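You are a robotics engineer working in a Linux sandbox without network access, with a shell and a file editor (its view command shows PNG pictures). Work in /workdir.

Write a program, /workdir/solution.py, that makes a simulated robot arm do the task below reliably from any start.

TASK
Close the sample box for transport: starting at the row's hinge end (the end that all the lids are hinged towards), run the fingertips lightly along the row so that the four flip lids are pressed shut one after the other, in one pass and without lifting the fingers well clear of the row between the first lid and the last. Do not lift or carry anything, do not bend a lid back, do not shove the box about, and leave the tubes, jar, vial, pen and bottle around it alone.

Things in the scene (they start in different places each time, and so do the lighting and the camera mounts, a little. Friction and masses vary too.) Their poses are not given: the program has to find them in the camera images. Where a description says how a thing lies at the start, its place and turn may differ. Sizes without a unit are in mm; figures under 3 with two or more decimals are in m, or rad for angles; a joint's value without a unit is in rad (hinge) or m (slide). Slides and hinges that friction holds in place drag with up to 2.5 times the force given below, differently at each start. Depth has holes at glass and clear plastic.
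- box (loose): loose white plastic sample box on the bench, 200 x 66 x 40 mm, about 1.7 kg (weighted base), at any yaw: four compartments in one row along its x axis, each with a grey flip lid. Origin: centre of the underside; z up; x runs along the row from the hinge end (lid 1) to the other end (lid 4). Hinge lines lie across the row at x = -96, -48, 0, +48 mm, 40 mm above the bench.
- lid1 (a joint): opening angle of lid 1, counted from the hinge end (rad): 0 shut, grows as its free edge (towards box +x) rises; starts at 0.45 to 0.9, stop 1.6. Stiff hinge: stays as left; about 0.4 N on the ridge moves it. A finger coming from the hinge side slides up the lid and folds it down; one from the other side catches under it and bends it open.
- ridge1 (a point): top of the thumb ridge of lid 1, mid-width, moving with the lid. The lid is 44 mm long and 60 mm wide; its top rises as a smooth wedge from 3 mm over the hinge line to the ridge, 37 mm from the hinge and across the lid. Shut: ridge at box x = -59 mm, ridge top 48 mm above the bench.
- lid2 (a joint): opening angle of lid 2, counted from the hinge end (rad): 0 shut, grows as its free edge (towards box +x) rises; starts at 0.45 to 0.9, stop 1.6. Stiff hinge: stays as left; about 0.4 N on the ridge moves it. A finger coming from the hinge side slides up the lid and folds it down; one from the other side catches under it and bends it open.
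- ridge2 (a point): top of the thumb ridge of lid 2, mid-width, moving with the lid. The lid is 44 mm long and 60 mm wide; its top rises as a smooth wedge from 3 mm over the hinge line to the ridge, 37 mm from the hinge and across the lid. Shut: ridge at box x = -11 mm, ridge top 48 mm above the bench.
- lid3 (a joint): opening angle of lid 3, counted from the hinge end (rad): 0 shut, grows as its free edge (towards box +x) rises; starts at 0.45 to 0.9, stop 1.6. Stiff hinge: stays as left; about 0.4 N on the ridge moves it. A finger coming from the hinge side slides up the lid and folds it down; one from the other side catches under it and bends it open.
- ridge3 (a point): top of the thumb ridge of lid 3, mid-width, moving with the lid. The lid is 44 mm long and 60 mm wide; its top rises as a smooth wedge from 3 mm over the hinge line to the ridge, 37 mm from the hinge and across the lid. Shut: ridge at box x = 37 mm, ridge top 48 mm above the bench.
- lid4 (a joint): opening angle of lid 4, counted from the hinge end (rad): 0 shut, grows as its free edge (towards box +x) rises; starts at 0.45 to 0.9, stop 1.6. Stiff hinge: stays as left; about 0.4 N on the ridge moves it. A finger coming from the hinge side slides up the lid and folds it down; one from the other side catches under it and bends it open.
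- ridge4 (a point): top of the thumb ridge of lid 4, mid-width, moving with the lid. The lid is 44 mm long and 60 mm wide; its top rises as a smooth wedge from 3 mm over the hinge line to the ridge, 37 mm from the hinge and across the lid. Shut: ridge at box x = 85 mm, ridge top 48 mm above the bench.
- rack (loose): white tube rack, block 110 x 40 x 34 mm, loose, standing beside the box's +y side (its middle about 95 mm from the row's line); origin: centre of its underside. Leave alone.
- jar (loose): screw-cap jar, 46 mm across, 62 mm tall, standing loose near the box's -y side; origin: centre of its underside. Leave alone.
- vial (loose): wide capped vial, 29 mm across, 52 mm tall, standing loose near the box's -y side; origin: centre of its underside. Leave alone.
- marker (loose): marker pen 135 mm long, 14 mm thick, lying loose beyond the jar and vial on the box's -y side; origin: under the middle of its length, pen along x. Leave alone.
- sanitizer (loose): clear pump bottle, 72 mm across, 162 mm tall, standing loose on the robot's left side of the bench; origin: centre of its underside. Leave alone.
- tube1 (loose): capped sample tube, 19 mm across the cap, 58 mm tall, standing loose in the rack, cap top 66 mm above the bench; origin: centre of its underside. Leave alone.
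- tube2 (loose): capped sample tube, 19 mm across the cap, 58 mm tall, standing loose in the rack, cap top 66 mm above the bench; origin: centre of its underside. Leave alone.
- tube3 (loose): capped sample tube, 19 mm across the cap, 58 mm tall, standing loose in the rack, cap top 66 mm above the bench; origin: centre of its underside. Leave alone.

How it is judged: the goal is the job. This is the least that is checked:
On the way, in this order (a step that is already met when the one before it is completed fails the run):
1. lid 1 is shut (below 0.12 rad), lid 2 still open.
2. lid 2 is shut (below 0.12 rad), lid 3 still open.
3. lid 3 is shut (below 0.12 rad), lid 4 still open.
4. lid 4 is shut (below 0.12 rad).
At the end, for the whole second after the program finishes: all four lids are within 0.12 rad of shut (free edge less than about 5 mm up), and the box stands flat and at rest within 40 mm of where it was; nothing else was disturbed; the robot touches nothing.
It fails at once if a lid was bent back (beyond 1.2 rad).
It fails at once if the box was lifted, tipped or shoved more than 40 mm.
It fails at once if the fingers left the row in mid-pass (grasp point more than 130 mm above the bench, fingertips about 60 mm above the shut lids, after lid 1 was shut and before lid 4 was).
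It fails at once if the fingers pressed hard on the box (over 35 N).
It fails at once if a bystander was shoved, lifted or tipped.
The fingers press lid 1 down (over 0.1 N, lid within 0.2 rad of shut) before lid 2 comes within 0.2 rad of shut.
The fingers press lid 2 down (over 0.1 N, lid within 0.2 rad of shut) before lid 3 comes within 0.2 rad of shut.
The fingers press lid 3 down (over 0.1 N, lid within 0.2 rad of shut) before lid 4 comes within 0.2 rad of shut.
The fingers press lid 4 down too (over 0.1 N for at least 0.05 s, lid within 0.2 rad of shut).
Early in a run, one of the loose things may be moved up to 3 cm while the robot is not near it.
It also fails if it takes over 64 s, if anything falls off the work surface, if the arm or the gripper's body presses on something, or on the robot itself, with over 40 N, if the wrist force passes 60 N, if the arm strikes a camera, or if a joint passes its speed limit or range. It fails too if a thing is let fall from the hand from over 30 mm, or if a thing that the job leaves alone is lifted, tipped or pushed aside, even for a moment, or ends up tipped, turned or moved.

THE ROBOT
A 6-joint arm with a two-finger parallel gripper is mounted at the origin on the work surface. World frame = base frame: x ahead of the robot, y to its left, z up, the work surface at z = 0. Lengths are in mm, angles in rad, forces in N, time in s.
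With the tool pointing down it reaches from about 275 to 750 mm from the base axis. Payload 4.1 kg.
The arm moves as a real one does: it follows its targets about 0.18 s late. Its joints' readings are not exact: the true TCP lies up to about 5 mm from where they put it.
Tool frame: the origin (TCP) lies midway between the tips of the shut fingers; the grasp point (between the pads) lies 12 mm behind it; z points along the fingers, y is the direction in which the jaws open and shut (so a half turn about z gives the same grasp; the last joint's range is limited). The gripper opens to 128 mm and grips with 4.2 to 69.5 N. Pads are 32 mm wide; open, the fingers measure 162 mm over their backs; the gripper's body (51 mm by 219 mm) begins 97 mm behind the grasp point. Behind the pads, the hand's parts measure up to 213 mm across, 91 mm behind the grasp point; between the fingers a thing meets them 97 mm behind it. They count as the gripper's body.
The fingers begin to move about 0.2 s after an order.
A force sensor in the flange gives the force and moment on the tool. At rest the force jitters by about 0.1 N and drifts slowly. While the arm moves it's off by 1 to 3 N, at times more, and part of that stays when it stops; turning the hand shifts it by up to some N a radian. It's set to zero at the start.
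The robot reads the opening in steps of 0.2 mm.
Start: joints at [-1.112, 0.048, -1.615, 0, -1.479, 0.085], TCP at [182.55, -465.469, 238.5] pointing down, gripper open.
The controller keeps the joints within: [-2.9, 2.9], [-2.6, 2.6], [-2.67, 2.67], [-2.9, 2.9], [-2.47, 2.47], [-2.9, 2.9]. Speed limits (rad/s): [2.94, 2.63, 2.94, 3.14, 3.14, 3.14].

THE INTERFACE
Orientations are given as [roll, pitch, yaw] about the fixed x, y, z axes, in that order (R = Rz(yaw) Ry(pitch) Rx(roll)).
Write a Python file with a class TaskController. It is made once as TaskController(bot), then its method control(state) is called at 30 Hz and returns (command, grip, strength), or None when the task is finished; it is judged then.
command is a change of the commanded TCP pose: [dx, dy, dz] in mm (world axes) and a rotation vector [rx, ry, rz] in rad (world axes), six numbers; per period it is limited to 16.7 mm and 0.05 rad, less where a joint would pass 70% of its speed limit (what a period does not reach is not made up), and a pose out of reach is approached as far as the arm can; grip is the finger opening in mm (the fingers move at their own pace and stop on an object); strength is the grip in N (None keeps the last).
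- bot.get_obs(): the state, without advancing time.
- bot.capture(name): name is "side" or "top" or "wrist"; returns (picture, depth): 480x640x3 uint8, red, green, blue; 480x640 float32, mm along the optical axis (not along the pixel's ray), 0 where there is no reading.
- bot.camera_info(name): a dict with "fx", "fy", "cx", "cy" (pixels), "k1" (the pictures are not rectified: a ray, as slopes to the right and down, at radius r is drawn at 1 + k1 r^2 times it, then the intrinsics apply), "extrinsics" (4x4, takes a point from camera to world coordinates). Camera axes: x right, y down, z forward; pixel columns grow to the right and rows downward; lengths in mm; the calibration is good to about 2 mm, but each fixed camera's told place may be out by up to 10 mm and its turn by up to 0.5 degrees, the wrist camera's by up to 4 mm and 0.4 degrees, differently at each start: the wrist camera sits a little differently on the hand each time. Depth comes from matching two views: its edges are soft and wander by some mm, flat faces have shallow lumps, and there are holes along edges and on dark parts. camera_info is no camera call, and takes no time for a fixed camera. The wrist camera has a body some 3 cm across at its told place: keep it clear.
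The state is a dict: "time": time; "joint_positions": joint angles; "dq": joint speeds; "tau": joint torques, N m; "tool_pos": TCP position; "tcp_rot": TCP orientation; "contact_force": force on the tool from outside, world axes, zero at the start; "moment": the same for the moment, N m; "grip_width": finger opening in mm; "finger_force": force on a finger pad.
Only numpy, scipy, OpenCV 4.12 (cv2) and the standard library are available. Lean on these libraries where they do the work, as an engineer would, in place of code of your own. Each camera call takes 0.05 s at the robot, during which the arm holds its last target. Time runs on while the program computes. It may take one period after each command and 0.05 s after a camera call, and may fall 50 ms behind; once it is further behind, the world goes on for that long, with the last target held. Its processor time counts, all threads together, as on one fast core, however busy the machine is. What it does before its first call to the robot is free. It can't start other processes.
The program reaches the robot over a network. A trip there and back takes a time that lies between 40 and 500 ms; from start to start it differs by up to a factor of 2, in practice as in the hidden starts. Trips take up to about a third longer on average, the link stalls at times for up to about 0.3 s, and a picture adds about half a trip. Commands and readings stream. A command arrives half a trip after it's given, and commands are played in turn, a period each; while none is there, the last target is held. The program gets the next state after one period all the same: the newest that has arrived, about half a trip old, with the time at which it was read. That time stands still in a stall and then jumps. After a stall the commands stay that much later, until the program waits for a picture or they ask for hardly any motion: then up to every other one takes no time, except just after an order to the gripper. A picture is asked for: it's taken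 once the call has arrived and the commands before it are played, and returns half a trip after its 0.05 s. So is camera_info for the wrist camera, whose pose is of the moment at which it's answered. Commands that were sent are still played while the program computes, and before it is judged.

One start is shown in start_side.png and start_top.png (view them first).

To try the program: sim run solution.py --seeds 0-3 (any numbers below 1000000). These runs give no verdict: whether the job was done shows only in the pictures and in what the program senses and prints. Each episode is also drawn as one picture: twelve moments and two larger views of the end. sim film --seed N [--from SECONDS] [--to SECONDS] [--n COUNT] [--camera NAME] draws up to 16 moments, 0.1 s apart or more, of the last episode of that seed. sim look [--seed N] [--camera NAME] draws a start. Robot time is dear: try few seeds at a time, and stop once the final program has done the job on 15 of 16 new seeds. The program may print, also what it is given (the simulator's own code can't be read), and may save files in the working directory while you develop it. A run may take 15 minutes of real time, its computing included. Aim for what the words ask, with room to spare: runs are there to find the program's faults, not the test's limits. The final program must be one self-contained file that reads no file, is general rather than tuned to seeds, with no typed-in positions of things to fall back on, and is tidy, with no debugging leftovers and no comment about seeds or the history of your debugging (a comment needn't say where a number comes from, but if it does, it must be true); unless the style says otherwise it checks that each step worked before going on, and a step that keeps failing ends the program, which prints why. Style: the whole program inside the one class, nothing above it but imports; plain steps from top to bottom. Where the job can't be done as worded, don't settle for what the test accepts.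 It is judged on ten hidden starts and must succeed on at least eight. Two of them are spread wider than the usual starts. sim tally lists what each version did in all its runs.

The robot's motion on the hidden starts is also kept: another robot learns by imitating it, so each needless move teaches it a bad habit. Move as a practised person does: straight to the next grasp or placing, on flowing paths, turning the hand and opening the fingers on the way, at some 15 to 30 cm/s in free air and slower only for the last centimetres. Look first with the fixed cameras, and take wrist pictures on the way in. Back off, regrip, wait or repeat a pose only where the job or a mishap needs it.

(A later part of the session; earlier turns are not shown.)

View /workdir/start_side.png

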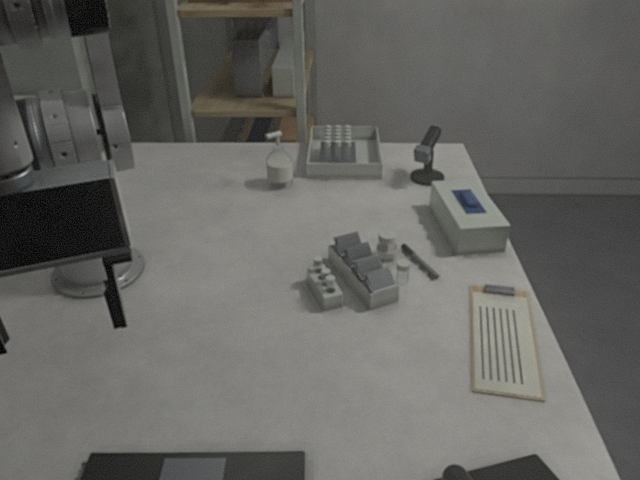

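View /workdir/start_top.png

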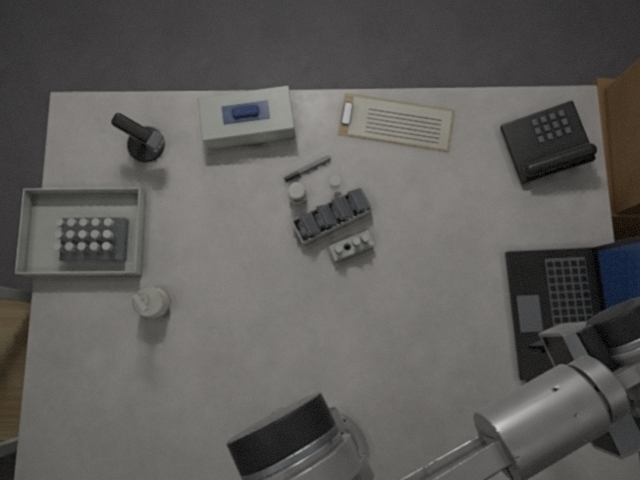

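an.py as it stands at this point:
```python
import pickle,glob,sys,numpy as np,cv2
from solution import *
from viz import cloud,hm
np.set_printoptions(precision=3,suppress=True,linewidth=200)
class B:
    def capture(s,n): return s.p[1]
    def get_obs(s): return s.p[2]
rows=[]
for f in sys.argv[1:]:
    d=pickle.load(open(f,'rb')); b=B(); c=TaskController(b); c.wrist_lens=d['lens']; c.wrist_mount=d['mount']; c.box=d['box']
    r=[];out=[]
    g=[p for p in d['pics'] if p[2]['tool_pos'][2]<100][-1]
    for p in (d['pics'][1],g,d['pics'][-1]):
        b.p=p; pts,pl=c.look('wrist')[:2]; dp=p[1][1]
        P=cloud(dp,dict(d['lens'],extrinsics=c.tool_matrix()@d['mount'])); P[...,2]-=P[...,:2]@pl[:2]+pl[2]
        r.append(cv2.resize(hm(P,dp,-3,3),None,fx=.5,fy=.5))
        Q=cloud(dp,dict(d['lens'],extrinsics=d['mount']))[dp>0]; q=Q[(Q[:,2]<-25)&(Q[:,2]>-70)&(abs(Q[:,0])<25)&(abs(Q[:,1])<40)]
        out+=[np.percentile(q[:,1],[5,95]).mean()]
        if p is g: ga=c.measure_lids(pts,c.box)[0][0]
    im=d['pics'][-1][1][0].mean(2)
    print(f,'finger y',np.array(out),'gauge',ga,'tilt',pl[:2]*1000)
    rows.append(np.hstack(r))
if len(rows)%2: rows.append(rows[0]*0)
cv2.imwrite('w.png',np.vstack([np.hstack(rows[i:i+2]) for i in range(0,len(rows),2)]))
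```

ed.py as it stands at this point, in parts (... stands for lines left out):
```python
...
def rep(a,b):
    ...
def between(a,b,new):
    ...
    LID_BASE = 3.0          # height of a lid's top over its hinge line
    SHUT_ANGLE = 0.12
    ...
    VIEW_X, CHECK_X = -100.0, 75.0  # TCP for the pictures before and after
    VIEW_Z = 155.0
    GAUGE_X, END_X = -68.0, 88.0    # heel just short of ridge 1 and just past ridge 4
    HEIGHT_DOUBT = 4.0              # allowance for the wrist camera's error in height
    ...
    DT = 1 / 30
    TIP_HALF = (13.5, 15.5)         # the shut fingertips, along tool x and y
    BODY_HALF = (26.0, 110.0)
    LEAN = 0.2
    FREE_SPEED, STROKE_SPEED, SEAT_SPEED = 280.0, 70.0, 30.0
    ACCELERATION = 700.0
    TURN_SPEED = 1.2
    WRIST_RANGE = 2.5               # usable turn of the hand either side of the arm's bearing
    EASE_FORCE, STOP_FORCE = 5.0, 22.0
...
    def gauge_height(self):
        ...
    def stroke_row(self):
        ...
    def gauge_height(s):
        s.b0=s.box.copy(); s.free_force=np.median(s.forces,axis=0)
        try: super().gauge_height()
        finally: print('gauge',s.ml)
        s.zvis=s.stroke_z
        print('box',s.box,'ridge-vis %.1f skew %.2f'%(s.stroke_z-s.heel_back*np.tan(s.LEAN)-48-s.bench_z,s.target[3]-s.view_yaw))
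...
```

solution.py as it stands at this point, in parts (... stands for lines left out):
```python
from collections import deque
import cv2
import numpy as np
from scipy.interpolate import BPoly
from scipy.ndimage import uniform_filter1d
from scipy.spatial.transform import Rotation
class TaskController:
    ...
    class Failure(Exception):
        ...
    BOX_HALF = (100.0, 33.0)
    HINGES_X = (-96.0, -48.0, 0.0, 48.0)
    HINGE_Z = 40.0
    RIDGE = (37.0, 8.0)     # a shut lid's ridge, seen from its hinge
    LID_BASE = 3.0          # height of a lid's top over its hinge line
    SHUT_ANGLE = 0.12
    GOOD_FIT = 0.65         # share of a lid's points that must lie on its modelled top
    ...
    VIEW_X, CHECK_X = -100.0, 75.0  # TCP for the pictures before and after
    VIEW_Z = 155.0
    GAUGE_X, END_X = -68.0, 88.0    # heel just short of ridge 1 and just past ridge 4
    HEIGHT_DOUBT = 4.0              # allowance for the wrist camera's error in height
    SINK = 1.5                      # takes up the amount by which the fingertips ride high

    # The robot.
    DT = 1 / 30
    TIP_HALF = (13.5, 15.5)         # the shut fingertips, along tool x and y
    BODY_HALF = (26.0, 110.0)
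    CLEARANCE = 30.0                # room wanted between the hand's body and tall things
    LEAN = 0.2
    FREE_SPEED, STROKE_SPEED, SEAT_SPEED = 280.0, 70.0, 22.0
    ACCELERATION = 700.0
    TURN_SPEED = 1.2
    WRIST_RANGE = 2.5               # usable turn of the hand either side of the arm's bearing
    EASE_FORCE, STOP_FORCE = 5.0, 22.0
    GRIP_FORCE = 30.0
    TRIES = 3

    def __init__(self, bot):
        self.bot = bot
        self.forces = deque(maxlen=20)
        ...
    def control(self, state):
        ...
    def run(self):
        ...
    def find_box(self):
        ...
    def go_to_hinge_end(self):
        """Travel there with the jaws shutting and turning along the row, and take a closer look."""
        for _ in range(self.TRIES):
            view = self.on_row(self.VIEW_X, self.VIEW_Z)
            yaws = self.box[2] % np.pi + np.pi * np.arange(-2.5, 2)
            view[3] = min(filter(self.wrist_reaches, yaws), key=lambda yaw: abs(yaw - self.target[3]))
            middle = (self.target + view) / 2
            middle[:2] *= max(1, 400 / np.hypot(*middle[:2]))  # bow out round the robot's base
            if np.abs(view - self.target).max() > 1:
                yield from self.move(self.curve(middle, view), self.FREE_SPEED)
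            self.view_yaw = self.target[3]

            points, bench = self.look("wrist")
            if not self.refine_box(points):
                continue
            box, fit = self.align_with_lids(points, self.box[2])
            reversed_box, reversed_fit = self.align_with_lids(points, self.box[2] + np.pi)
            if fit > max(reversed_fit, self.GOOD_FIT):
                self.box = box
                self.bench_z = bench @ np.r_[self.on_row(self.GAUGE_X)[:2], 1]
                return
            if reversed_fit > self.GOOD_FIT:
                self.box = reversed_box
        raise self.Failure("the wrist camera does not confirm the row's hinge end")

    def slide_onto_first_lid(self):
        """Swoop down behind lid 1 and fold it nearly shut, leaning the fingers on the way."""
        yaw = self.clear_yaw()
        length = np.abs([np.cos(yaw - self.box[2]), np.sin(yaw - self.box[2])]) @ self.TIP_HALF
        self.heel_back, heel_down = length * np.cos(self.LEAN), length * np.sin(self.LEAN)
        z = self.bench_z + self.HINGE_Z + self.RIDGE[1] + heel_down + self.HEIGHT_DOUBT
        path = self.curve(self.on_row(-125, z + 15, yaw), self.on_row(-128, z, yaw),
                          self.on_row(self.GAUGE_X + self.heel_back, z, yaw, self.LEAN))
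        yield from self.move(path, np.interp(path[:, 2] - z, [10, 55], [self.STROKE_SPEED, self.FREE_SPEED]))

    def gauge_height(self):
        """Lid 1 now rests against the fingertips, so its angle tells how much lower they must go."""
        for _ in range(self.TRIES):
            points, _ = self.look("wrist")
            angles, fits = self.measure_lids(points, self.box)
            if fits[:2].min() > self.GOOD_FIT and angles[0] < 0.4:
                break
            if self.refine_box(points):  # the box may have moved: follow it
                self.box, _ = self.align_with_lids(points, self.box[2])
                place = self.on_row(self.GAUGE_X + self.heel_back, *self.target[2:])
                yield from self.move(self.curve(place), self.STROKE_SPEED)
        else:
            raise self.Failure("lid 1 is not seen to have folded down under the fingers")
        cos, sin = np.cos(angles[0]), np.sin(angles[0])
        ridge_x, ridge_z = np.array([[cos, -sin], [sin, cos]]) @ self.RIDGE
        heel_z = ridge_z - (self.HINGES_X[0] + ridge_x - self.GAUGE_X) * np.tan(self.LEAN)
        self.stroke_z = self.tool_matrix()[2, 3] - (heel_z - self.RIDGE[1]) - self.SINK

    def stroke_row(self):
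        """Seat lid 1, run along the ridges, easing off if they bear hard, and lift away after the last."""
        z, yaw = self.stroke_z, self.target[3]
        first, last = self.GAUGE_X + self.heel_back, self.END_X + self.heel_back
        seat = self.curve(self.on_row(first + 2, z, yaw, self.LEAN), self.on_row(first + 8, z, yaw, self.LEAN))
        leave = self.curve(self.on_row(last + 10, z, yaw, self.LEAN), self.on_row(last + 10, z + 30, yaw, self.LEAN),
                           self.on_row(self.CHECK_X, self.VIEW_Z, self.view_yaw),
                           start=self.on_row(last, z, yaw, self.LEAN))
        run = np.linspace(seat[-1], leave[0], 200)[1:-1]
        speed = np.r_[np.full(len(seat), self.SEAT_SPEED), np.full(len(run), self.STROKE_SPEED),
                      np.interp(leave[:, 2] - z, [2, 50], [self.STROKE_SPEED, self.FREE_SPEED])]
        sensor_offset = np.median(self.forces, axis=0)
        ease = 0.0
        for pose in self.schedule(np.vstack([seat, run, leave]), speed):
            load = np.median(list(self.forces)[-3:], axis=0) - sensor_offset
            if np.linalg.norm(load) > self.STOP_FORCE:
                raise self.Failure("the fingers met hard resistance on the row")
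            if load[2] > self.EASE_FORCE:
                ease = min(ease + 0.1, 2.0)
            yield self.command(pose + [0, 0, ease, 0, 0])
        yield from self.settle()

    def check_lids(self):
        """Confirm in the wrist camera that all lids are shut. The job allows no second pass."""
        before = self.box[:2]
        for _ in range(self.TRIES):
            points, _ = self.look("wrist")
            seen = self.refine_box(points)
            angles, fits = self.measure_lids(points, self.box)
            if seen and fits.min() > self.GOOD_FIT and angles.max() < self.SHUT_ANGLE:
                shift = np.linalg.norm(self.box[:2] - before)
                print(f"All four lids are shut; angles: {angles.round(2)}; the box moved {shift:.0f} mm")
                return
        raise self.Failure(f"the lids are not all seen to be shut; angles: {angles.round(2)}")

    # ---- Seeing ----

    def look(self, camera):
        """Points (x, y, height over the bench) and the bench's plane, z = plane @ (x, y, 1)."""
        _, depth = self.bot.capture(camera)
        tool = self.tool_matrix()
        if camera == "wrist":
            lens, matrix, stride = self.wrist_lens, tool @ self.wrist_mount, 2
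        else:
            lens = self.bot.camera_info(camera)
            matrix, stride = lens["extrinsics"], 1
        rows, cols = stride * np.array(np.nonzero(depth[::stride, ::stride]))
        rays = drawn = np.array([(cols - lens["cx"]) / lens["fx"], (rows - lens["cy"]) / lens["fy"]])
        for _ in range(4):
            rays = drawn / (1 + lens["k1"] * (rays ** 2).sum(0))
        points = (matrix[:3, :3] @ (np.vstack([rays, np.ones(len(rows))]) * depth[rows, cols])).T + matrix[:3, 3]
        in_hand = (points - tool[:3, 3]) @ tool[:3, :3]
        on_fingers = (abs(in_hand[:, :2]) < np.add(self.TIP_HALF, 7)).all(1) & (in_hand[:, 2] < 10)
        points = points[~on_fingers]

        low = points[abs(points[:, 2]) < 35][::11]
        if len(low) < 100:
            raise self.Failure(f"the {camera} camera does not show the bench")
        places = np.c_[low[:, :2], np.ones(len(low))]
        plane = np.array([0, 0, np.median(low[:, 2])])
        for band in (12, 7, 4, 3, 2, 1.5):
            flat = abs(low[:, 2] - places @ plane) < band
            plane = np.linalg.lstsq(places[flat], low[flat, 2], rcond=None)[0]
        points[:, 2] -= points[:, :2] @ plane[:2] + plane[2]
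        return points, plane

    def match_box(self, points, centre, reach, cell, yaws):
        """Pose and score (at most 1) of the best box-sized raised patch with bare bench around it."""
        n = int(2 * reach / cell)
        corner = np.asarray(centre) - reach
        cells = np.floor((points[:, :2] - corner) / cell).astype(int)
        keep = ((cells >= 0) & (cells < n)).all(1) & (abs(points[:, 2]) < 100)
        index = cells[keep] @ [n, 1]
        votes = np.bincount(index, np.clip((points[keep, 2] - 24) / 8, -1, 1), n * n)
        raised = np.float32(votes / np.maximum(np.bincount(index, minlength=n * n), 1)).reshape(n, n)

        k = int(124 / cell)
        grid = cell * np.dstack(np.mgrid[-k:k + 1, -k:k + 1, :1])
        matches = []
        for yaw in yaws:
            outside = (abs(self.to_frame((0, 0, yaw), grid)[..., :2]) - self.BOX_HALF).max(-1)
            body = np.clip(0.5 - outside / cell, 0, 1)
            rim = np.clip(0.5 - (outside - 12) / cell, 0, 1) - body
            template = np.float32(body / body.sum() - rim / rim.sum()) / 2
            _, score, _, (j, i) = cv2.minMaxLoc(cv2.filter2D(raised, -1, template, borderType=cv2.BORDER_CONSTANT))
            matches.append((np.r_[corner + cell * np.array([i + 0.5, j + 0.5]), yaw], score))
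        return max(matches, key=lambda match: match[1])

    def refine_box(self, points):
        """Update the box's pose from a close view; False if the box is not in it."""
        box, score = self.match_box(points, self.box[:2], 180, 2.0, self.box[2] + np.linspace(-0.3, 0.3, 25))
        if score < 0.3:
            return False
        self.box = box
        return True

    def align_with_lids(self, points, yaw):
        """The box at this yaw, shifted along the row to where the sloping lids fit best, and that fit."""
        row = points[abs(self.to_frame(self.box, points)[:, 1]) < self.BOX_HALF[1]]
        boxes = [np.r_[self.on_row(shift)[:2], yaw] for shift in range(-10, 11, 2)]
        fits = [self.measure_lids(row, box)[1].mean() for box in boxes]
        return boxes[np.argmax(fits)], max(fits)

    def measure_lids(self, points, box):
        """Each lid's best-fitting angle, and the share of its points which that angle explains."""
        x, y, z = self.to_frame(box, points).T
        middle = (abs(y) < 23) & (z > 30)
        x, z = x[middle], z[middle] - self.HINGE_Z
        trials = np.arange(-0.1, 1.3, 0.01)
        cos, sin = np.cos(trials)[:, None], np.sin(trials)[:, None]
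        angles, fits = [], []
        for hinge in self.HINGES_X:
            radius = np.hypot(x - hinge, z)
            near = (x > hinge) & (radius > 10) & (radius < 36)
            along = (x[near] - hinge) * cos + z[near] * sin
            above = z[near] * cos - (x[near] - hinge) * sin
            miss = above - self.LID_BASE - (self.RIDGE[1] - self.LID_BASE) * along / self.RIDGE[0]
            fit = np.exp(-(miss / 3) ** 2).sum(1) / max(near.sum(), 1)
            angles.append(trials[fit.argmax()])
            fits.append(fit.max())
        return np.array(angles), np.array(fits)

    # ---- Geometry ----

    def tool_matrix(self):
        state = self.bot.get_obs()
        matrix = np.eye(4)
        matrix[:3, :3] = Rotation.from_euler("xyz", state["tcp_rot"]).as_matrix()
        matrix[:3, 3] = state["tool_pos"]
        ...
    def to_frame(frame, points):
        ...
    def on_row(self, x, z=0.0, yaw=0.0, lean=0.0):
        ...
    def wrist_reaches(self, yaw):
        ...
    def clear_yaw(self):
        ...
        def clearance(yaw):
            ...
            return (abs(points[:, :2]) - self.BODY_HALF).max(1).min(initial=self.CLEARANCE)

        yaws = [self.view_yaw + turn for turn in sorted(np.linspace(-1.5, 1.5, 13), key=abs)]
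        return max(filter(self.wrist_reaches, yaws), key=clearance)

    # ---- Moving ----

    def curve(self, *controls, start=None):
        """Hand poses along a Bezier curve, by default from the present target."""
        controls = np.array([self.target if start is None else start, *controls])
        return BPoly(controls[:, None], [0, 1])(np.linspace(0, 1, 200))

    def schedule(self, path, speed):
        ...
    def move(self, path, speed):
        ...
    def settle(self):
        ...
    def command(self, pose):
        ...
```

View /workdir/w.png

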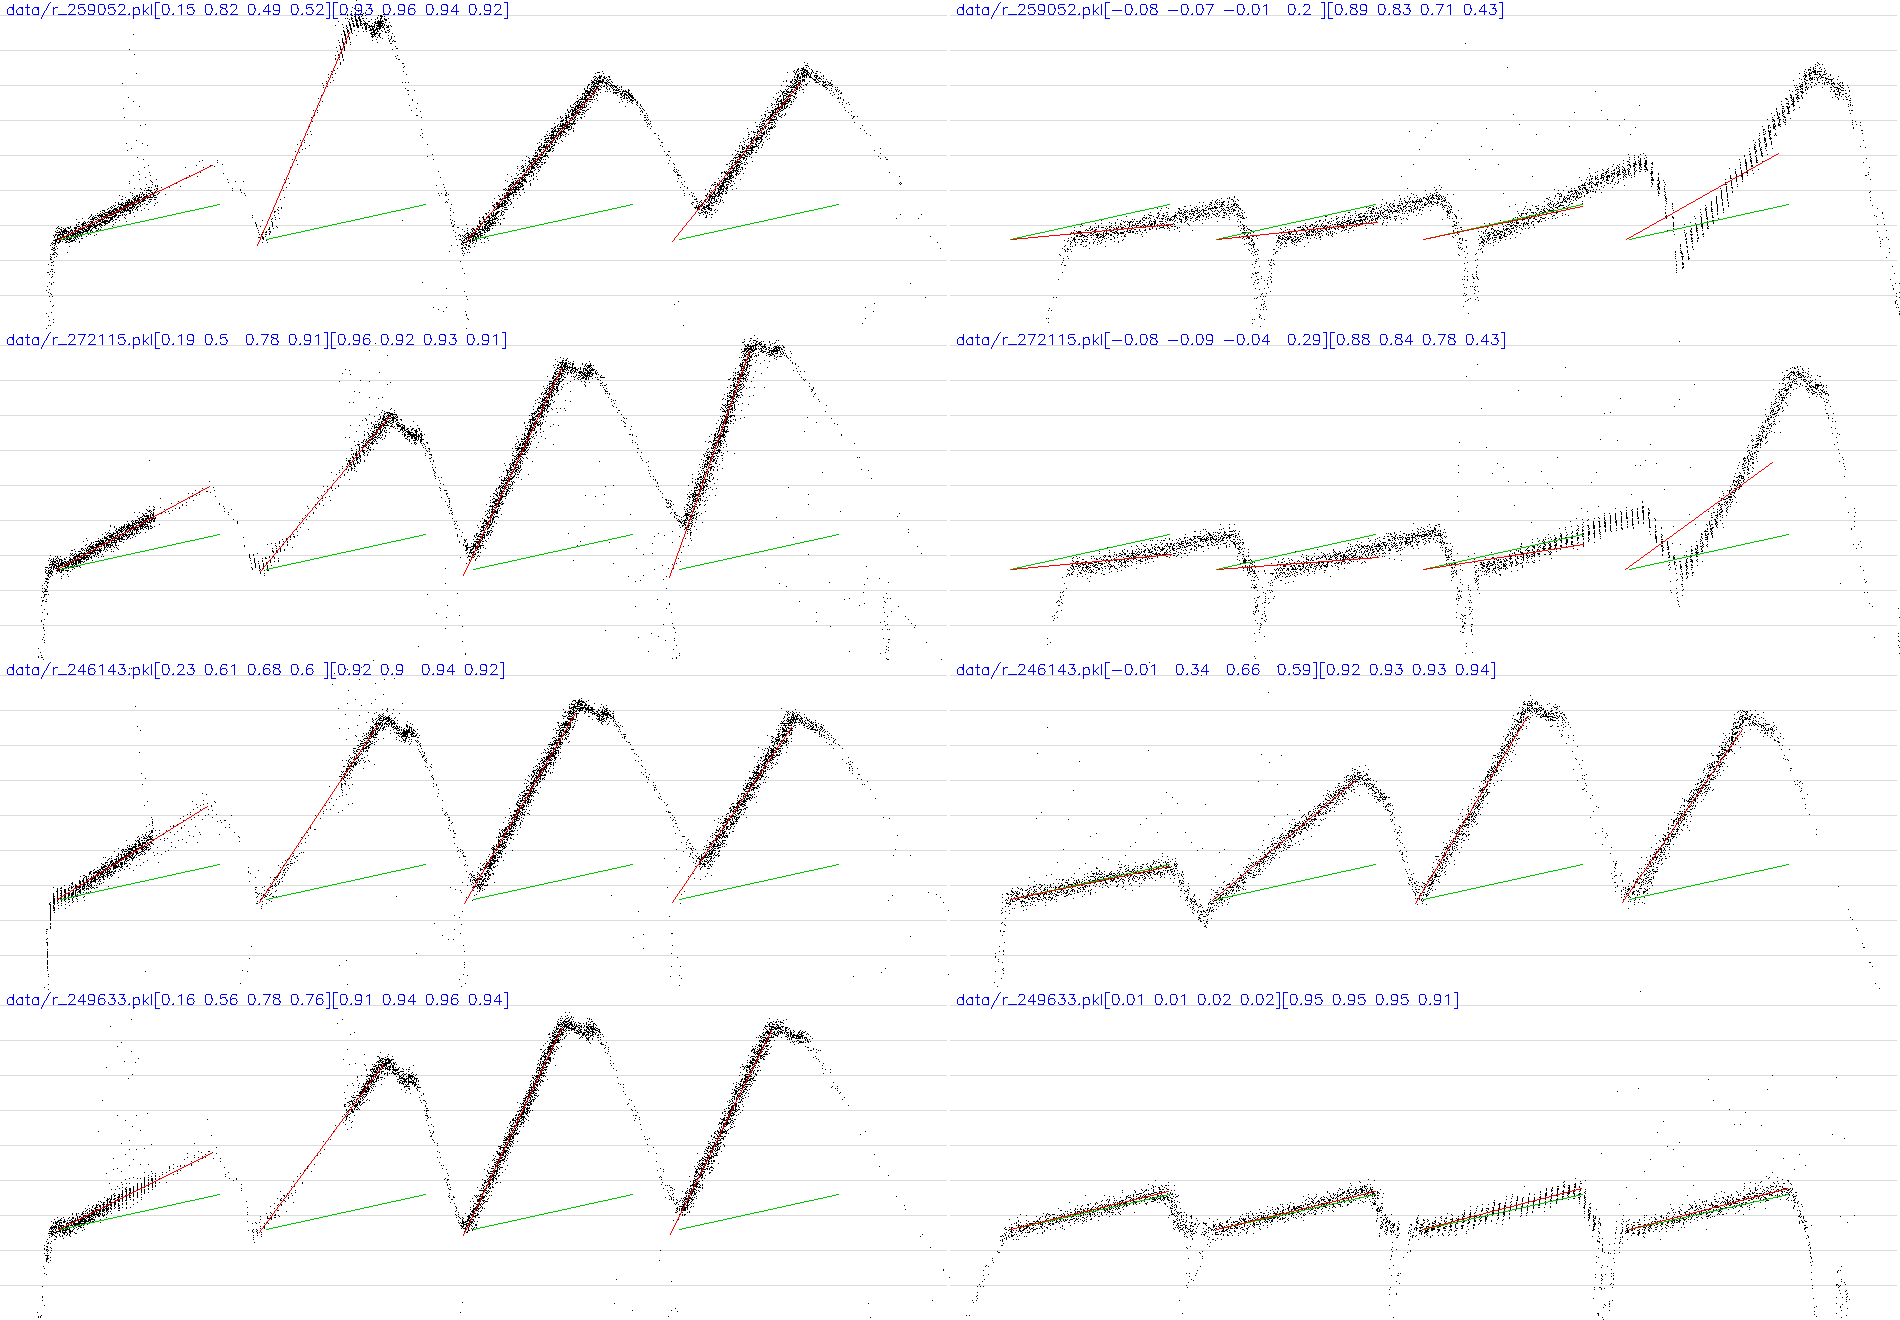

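```bash
cd /workdir; cp solution.py v4.py; cat > ed3.py <<'E'
s=open('v4.py').read()
def rep(a,b):
    global s
    assert s.count(a)==1,a
    s=s.replace(a,b)
def between(a,b,new):
    global s
    i=s.index(a); j=s.index(b,i) if b else len(s)
    s=s[:i]+new+s[j:]
between("    SINK =","\n","    SKIM = 0.4                      # room over the shut ridges: bearing on them would tow the box")
rep("280.0, 70.0, 22.0","280.0, 55.0, 22.0")
rep("EASE_FORCE, STOP_FORCE = 5.0, 22.0","TOW_FORCE, STOP_FORCE = 2.8, 22.0")
rep("self.on_row(-125, z + 15, yaw), self.on_row(-128, z, yaw)","self.on_row(-116, z + 15, yaw), self.on_row(-118, z, yaw)")
between("    def gauge_height","    def check_lids",'''    def gauge_height(self):
        """Lid 1 now rests against the fingertips, so its angle tells how much lower they must go."""
        for _ in range(self.TRIES):
            points, _ = self.look("wrist")
            self.box, fit = self.align_with_lids(points, self.box[2])
            heel_x = self.to_frame(self.box, self.seen_from)[0] - self.heel_back
            angles, fits = self.measure_lids(points, self.box)
            if fits[:2].min() > self.GOOD_FIT and angles[0] < 0.4 and abs(heel_x - self.GAUGE_X) < 6:
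                break
            if self.refine_box(points):  # the box may have moved: follow it
                self.box, _ = self.align_with_lids(points, self.box[2])
                place = self.on_row(self.GAUGE_X + self.heel_back, *self.target[2:])
                yield from self.move(self.curve(place), self.STROKE_SPEED)
        else:
            raise self.Failure("lid 1 is not seen to have folded down under the fingers")
        cos, sin = np.cos(angles[0]), np.sin(angles[0])
        ridge_x, ridge_z = np.array([[cos, -sin], [sin, cos]]) @ self.RIDGE
        heel_z = ridge_z - (self.HINGES_X[0] + ridge_x - heel_x) * np.tan(self.LEAN)
        self.stroke_z = self.seen_from[2] - (heel_z - self.RIDGE[1]) + self.SKIM

    def stroke_row(self):
        """Run along the ridges and lift away; if the box begins to come along, carry on a little higher."""
        self.sensor_offset = np.median(self.forces, axis=0)
        for _ in range(self.TRIES):
            for pose in self.plan_stroke():
                load = self.load()
                if np.linalg.norm(load) > self.STOP_FORCE:
                    raise self.Failure("the fingers met hard resistance on the row")
                if min(-load[0], load[2]) > self.TOW_FORCE and pose[2] < self.stroke_z + 1:
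                    break
                yield self.command(pose)
            else:
                yield from self.settle()
                return
            self.stroke_z += 1.2
            yield from self.move(self.curve(np.r_[self.target[:2], self.stroke_z, self.target[3:]]), self.SEAT_SPEED)
            points, _ = self.look("wrist")
            if self.refine_box(points):
                self.box, _ = self.align_with_lids(points, self.box[2])
            self.forces.extend([self.sensor_offset] * 5)  # forget the readings of the tow
        raise self.Failure("the fingers keep towing the box")

''')
rep("self.box, fit = self.align_with_lids(points, self.box[2])\n            heel","self.box, _ = self.align_with_lids(points, self.box[2])\n            heel")
between("    def look(","    def match_box",'''    def look(self, camera):
        """Points (x, y, height over the bench) and the bench's plane, z = plane @ (x, y, 1)."""
        _, depth = self.bot.capture(camera)
        if camera == "wrist":
            tool = self.tool_matrix()
            self.seen_from = tool[:3, 3]
            points = self.unproject(depth, self.wrist_lens, self.wrist_mount, stride=2)
            # The shut fingers are centred on the tool axis, which shows the camera's sideways error.
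            fingers = points[(abs(points - [0, 0, -48]) < [25, 40, 22]).all(1)]
            if len(fingers) > 100:
                points[:, 1] -= np.percentile(fingers[:, 1], [5, 95]).mean()
            on_fingers = (abs(points[:, :2]) < np.add(self.TIP_HALF, 7)).all(1) & (points[:, 2] < 10)
            points = points[~on_fingers] @ tool[:3, :3].T + tool[:3, 3]
        else:
            lens = self.bot.camera_info(camera)
            points = self.unproject(depth, lens, lens["extrinsics"], stride=1)
        plane = self.fit_bench(points)
        points[:, 2] -= points[:, :2] @ plane[:2] + plane[2]
        return points, plane

    @staticmethod
    def unproject(depth, lens, matrix, stride):
        rows, cols = stride * np.array(np.nonzero(depth[::stride, ::stride]))
        rays = drawn = np.array([(cols - lens["cx"]) / lens["fx"], (rows - lens["cy"]) / lens["fy"]])
        for _ in range(4):
            rays = drawn / (1 + lens["k1"] * (rays ** 2).sum(0))
        return (matrix[:3, :3] @ (np.vstack([rays, np.ones(len(rows))]) * depth[rows, cols])).T + matrix[:3, 3]

    def fit_bench(self, points):
        """Least-median plane through the low points, so that thin things on the bench do not tilt it."""
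        low = points[abs(points[:, 2]) < 35]
        if len(low) < 2000:
            raise self.Failure("the camera does not show the bench")
        low = low[::len(low) // 2000]
        places, heights = np.c_[low[:, :2], np.ones(len(low))], low[:, 2]
        picks = np.random.default_rng(0).integers(len(low), size=(100, 4))
        planes = (np.linalg.pinv(places[picks]) @ heights[picks, None])[..., 0]
        plane = planes[np.median(abs(planes @ places.T - heights), axis=1).argmin()]
        for _ in range(3):
            miss = abs(places @ plane - heights)
            flat = miss <= 3 * np.median(miss)
            plane = np.linalg.lstsq(places[flat], heights[flat], rcond=None)[0]
        return plane

''')
between("        row = points[abs(self.to_frame(self.box, points)[:, 1])","    def measure_lids",'''        row = points[(abs(self.to_frame(self.box, points)[:, :2]) < np.add(self.BOX_HALF, [15, 0])).all(1)][::3]
        boxes = [np.r_[self.on_row(shift)[:2], yaw] for shift in range(-14, 15)]
        fits = [self.measure_lids(row, box)[1].mean() for box in boxes]
        return boxes[np.argmax(fits)], max(fits)

''')
rep("# ---- Seeing ----","# ---- Seeing and feeling ----")
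rep("    # ---- Geometry",'''    def load(self):
        """Force on the fingers along the box's axes, without the sensor's offset or brief spikes."""
        force = np.median(list(self.forces)[-5:], axis=0) - self.sensor_offset
        return self.to_frame((0, 0, self.box[2]), force)

    # ---- Geometry''')
rep("    def curve(",'''    def plan_stroke(self):
        """Poses that sink to the stroke's height, run to the row's end and rise to the checking view."""
        z, yaw = self.stroke_z, self.target[3]
        last = self.END_X + self.heel_back
        first = min(self.to_frame(self.box, self.target[:3])[0], last - 10)
        sink = self.curve(self.on_row(first + 2, z, yaw, self.LEAN), self.on_row(first + 7, z, yaw, self.LEAN))
        leave = self.curve(self.on_row(last + 6, z, yaw, self.LEAN), self.on_row(last + 4, z + 30, yaw, self.LEAN),
                           self.on_row(self.CHECK_X, self.VIEW_Z, self.view_yaw),
                           start=self.on_row(last, z, yaw, self.LEAN))
        run = np.linspace(sink[-1], leave[0], 200)[1:-1]
        speed = np.r_[np.full(len(sink), self.SEAT_SPEED), np.full(len(run), self.STROKE_SPEED),
                      np.interp(leave[:, 2] - z, [2, 50], [self.STROKE_SPEED, self.FREE_SPEED])]
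        return self.schedule(np.vstack([sink, run, leave]), speed)

    def curve(''')
open('solution.py','w').write(s)
E
python3 ed3.py
sed -i "s/        s.zvis=s.stroke_z/        s.zvis=s.stroke_z; s.b0=s.box.copy(); s.tow=0; print('heel %.1f'%(s.to_frame(s.box,s.seen_from)[0]-s.heel_back))/; s/print(f,'shift'/print(f,'tow %.1f'%getattr(s,'tow',0),'shift'/; s/    def control(s,st):/    def load(s):\n        l=super().load(); s.tow=max(s.tow,min(-l[0],l[2])); return l\n    def control(s,st):/" tail.txt
python3 an.py data/r_260055.pkl
cat solution.py tail.txt > dbg.py; sim run dbg.py --seeds 101-106 | tee o.txt; python3 plot.py $(grep -o 'data/r_.*pkl' o.txt)
```

View /workdir/v.png

```text
data/r_260055.pkl finger y [2.068 2.124 2.213] gauge 0.0999999999999999 tilt [-0.672 -3.716]
seed 101: ran (13.57 s, 0.52 s of it while the program computed)
  peaks (forces smoothed over 0.04 s; joint_speed as a share of its limit): {'wrist_N': 2.14, 'joint_speed': 0.2}
  printed:
    match [653.5  -7.5   1.6] 0.67
    match [646.5  -12.5    1.58] 0.54
    align [646.5  -11.5    1.58] 0.94
    align [646.53 -18.5    4.72] 0.57
    align [646.49 -10.5    1.58] 0.95
    gauge (array([0.26, 0.46, 0.85, 0.51]), array([0.95, 0.94, 0.96, 0.94]))
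    heel -69.6
    box [646.49 -10.5    1.58] ridge-vis -2.8 skew 0.00
    match [643.49 -13.5    1.58] 0.65
    All four lids are shut; angles: [0.01 0.05 0.04 0.05]; the box moved 4 mm
    data/r_252517.pkl tow 0.4 shift [-2.99  3.01  0.  ]
seed 102: ran (12.92 s, 0.46 s of it while the program computed)
  peaks (forces smoothed over 0.04 s; joint_speed as a share of its limit): {'wrist_N': 1.4, 'joint_speed': 0.3}
  printed:
    match [499.5  69.5   2.8] 0.73
    match [484.5   54.5    2.75] 0.6
    align [481.73  55.64   2.75] 0.93
    align [478.95  56.79   5.89] 0.76
    align [480.8   56.03   2.75] 0.93
    gauge (array([0.11, 0.59, 0.8 , 0.6 ]), array([0.9 , 0.95, 0.95, 0.94]))
    heel -69.4
    box [480.8   56.03   2.75] ridge-vis 2.9 skew 0.00
    match [479.8   53.03   2.78] 0.65
    All four lids are shut; angles: [0.04 0.04 0.04 0.05]; the box moved 3 mm
    data/r_250868.pkl tow 0.5 shift [-0.22  3.15  0.  ]
seed 103: ran (13.32 s, 0.47 s of it while the program computed)
  peaks (forces smoothed over 0.04 s; joint_speed as a share of its limit): {'wrist_N': 1.52, 'joint_speed': 0.34}
  printed:
    match [506.5  76.5   2.8] 0.77
    match [503.5   55.5    5.89] 0.62
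    align [504.42  55.12   5.89] 0.93
    align [510.89  52.45   9.03] 0.63
    align [505.35  54.74   5.89] 0.95
    gauge (array([0.15, 0.75, 0.52, 0.55]), array([0.95, 0.96, 0.95, 0.93]))
    heel -68.7
    box [505.35  54.74   5.89] ridge-vis 1.3 skew 0.00
    match [500.35  55.74   5.89] 0.65
    All four lids are shut; angles: [0.03 0.03 0.03 0.03]; the box moved 5 mm
    data/r_259052.pkl tow 0.8 shift [-5.   -0.98  0.  ]
seed 104: ran (12.96 s, 0.47 s of it while the program computed)
  peaks (forces smoothed over 0.04 s; joint_speed as a share of its limit): {'wrist_N': 2.52, 'joint_speed': 0.36}
  printed:
    match [520.5  55.5   2.6] 0.75
    match [529.5   46.5    5.72] 0.56
    align [531.19  45.43   5.72] 0.92
    align [530.34  45.96   8.86] 0.61
    align [531.19  45.43   5.72] 0.94
    gauge (array([0.19, 0.5 , 0.78, 0.91]), array([0.96, 0.92, 0.93, 0.92]))
    heel -67.6
    box [531.19  45.43   5.72] ridge-vis -0.4 skew 0.00
    match [528.19  48.43   5.72] 0.64
    All four lids are shut; angles: [0.03 0.04 0.03 0.03]; the box moved 4 mm
    data/r_272115.pkl tow 1.0 shift [-4.14  0.92  0.  ]
seed 105: ran (13.22 s, 0.47 s of it while the program computed)
  peaks (forces smoothed over 0.04 s; joint_speed as a share of its limit): {'wrist_N': 1.95, 'joint_speed': 0.24}
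  printed:
    match [499.5  34.5   1.6] 0.67
    match [482.5   15.5    4.82] 0.52
    align [482.5   15.5    4.82] 0.92
    align [482.4   16.49   7.96] 0.72
    align [482.6   14.51   4.82] 0.94
    gauge (array([0.19, 0.56, 0.86, 0.74]), array([0.9 , 0.94, 0.95, 0.94]))
    heel -68.6
    box [482.6   14.51   4.82] ridge-vis -0.2 skew 0.00
    match [479.6   15.51   4.82] 0.63
    All four lids are shut; angles: [0.02 0.06 0.05 0.05]; the box moved 3 mm
    data/r_247391.pkl tow 0.6 shift [-1.31 -2.88  0.  ]
seed 106: ran (12.77 s, 0.64 s of it while the program computed)
  peaks (forces smoothed over 0.04 s; joint_speed as a share of its limit): {'wrist_N': 2.51, 'joint_speed': 0.2}
  printed:
    match [646.5  -0.5   1.2] 0.68
    match [643.5    4.5    1.23] 0.54
    align [643.5    4.5    1.23] 0.93
    align [644.52   7.32   4.37] 0.86
    align [643.84   5.44   1.23] 0.94
    gauge (array([0.24, 0.64, 0.72, 0.64]), array([0.96, 0.93, 0.94, 0.93]))
    heel -69.5
    box [643.84   5.44   1.23] ridge-vis -2.0 skew 0.00
    match [640.84   4.44   1.23] 0.64
    All four lids are shut; angles: [0.02 0.04 0.03 0.04]; the box moved 3 mm
    data/r_246143.pkl tow 0.9 shift [-1.96  2.48  0.  ]
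seed 101 drawn, picture: /workdir/pics/film_40_101.png
seed 102 drawn, picture: /workdir/pics/film_40_102.png
seed 103 drawn, picture: /workdir/pics/film_40_103.png
seed 104 drawn, picture: /workdir/pics/film_40_104.png
seed 105 drawn, picture: /workdir/pics/film_40_105.png
seed 106 drawn, picture: /workdir/pics/film_40_106.png
6 run
```

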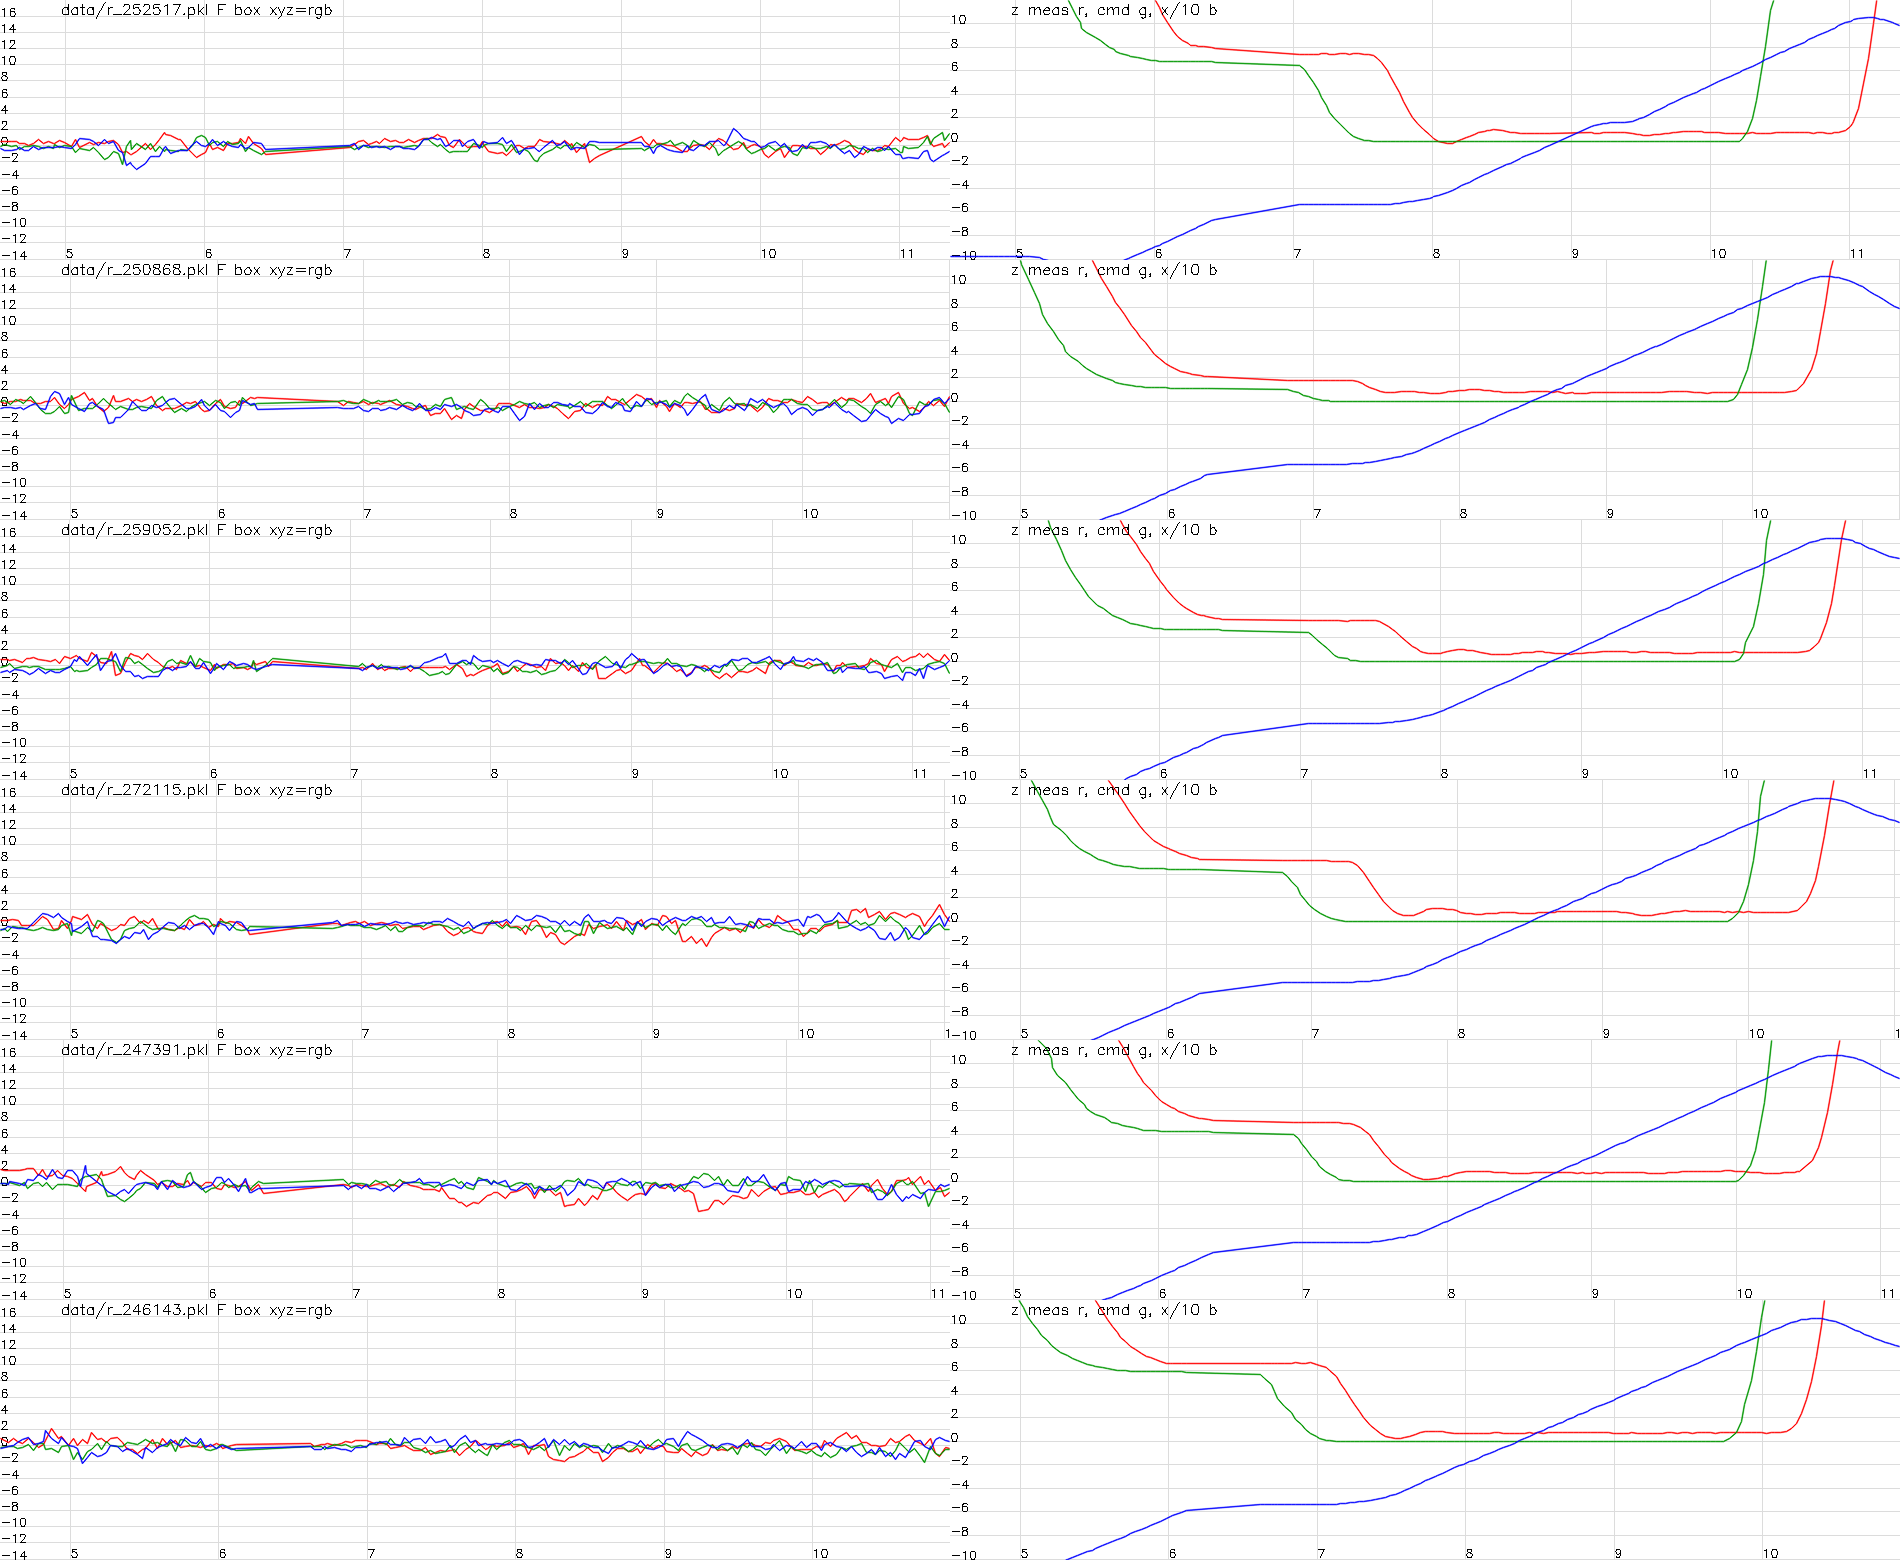

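```bash
cd /workdir; python3 - <<'E'
s=open('solution.py').read()
def rep(a,b):
    global s
    assert s.count(a)==1,a
    s=s.replace(a,b)
rep("2.8, 22.0","2.3, 22.0")
rep("self.on_row(first + 2, z, yaw, self.LEAN), self.on_row(first + 7,","self.on_row(first + 1, z, yaw, self.LEAN), self.on_row(first + 8,")
rep("280.0, 55.0, 22.0","280.0, 55.0, 18.0")
rep("if fit > max(reversed_fit, self.GOOD_FIT):","if fit > max(reversed_fit - 0.04, self.GOOD_FIT):  # a tie goes to the rack's verdict")
rep("the box moved {shift:.0f} mm","box seen {shift:.0f} mm from its first place")
rep("before = self.box[:2]\n        for","for")
rep("self.box[:2] - before","self.box[:2] - self.first_place")
rep("                self.box = box\n                self.bench_z","                self.box, self.first_place = box, box[:2]\n                self.bench_z")
open('solution.py','w').write(s)
E
cat solution.py tail.txt - > fault.py <<'E'
_B2=TaskController
class TaskController(_B2):
    def find_box(s):
        super().find_box()
        s.k={260:0,237:1,252:2,265:3,239:4,249:5}[int(s.bot.camera_info('top')['extrinsics'][0,3])]
        if s.k==1: s.box[2]+=np.pi
        if s.k==4: s.tall_points=np.array([s.on_row(190,150)[:3]])
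    def gauge_height(s):
        yield from super().gauge_height()
        if s.k==2: s.stroke_z-=2.4
    def slide_onto_first_lid(s):
        if s.k==3: s.box[:2]=s.on_row(-22)[:2]+[0,12]
        yield from super().slide_onto_first_lid()
E
sim run fault.py --seeds 0-4 | tee o.txt; sim tally | tail -3
```

```text
seed 0: ran (13.07 s, 0.47 s of it while the program computed)
  peaks (forces smoothed over 0.04 s; joint_speed as a share of its limit): {'wrist_N': 1.58, 'joint_speed': 0.33}
  printed:
    match [639.5 -98.5   2.7] 0.75
    match [620.5  -97.5    5.89] 0.61
    align [621.42 -97.88   5.89] 0.94
    align [626.05 -99.79   9.03] 0.55
    align [621.42 -97.88   5.89] 0.94
    gauge (array([0.22, 0.78, 0.56, 0.48]), array([0.95, 0.94, 0.94, 0.93]))
    heel -67.7
    box [621.42 -97.88   5.89] ridge-vis -1.5 skew 0.00
    match [618.42 -96.88   5.92] 0.65
    All four lids are shut; angles: [0.04 0.04 0.04 0.04]; box seen 3 mm from its first place
    data/r_260055.pkl tow 0.8 shift [-3.15 -0.22  0.  ]
seed 1: ran (15.3 s, 0.6 s of it while the program computed)
  peaks (forces smoothed over 0.04 s; joint_speed as a share of its limit): {'wrist_N': 2.57, 'joint_speed': 0.28}
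  printed:
    match [534.5  41.5   0.5] 0.66
    match [545.5   24.5    6.73] 0.44
    align [533.79  18.85   6.73] 0.45
    align [532.89  18.41   9.87] 0.73
    match [531.89  17.41   9.87] 0.54
    align [530.09  16.54   9.87] 0.93
    align [530.09  16.54  13.02] 0.67
    align [529.19  16.11   9.87] 0.94
    gauge (array([0.31, 0.85, 0.87, 0.68]), array([0.91, 0.94, 0.96, 0.94]))
    heel -69.0
    box [529.19  16.11   9.87] ridge-vis -4.8 skew 0.00
    match [526.19  17.11   9.87] 0.65
    All four lids are shut; angles: [0.02 0.04 0.03 0.05]; box seen 4 mm from its first place
    data/r_237602.pkl tow 1.4 shift [ 2.27 -2.21  0.  ]
seed 2: ran (15.04 s, 0.62 s of it while the program computed)
  peaks (forces smoothed over 0.04 s; joint_speed as a share of its limit): {'wrist_N': 6.66, 'joint_speed': 0.21}
  printed:
    match [569.5  -7.5   0.6] 0.72
    match [548.5  -12.5    3.79] 0.55
    align [549.3  -11.89   3.79] 0.93
    align [548.5  -12.5    6.93] 0.63
    align [548.5  -12.5    3.79] 0.94
    gauge (array([0.18, 0.8 , 0.66, 0.55]), array([0.92, 0.94, 0.96, 0.94]))
    heel -69.1
    box [548.5  -12.5    3.79] ridge-vis 0.2 skew 0.00
    match [535.5  -23.5    3.79] 0.54
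    align [531.52 -26.53   3.79] 0.94
    match [528.52 -25.53   3.79] 0.66
    All four lids are shut; angles: [-0.01 -0.    0.01  0.01]; box seen 25 mm from its first place
    data/r_252538.pkl tow 2.9 shift [23.79 -1.72  0.  ]
seed 3: ran (15.09 s, 0.69 s of it while the program computed)
  peaks (forces smoothed over 0.04 s; joint_speed as a share of its limit): {'wrist_N': 2.02, 'joint_speed': 0.21}
  printed:
    match [583.5 -84.5   0.4] 0.7
    match [582.5  -79.5    3.52] 0.57
    align [580.64 -80.23   3.52] 0.93
    align [578.78 -80.97   6.66] 0.7
    align [614.14 -55.05   3.52] 0.56
    match [581.14 -80.05   3.52] 0.55
    align [579.28 -80.78   3.52] 0.95
    align [579.28 -80.78   3.52] 0.94
    gauge (array([0.25, 0.65, 0.74, 0.55]), array([0.91, 0.95, 0.96, 0.94]))
    heel -68.2
    box [579.28 -80.78   3.52] ridge-vis -2.2 skew -0.00
    match [576.28 -79.78   3.52] 0.65
    All four lids are shut; angles: [0.01 0.03 0.02 0.03]; box seen 32 mm from its first place
    data/r_265103.pkl tow 0.8 shift [ 2.43 -2.03  0.  ]
seed 4: ran (13.57 s, 0.42 s of it while the program computed)
  peaks (forces smoothed over 0.04 s; joint_speed as a share of its limit): {'wrist_N': 2.51, 'joint_speed': 0.33}
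  printed:
    match [527.5 111.5   0.9] 0.77
    match [534.5 110.5   0.9] 0.59
    align [535.12 111.28   0.9 ] 0.93
    align [536.36 112.85   4.04] 0.76
    align [535.74 112.07   0.9 ] 0.68
    gauge (array([ 0.15,  0.58,  0.9 , -0.1 ]), array([0.96, 0.89, 0.9 , 0.  ]))
    heel -69.5
    box [535.74 112.07   0.9 ] ridge-vis 1.4 skew -0.75
    match [536.74 111.07   0.9 ] 0.64
    All four lids are shut; angles: [0.04 0.04 0.03 0.05]; box seen 2 mm from its first place
    data/r_239479.pkl tow 0.7 shift [-0.16 -1.4   0.  ]
seed 0 drawn, picture: /workdir/pics/film_45_0.png
seed 1 drawn, picture: /workdir/pics/film_45_1.png
seed 2 drawn, picture: /workdir/pics/film_45_2.png
seed 3 drawn, picture: /workdir/pics/film_45_3.png
seed 4 drawn, picture: /workdir/pics/film_45_4.png
5 run
version 8, dbg.py: 6 runs, on seeds 101-106; peak wrist force 2 N, highest fall 0 mm, largest shift of a thing to be left alone 0 mm
version 9, fault.py: 5 runs, on seeds 0-4; peak wrist force 7 N, highest fall 0 mm, largest shift of a thing to be left alone 23 mm
The program as it stands hasn't run.
```

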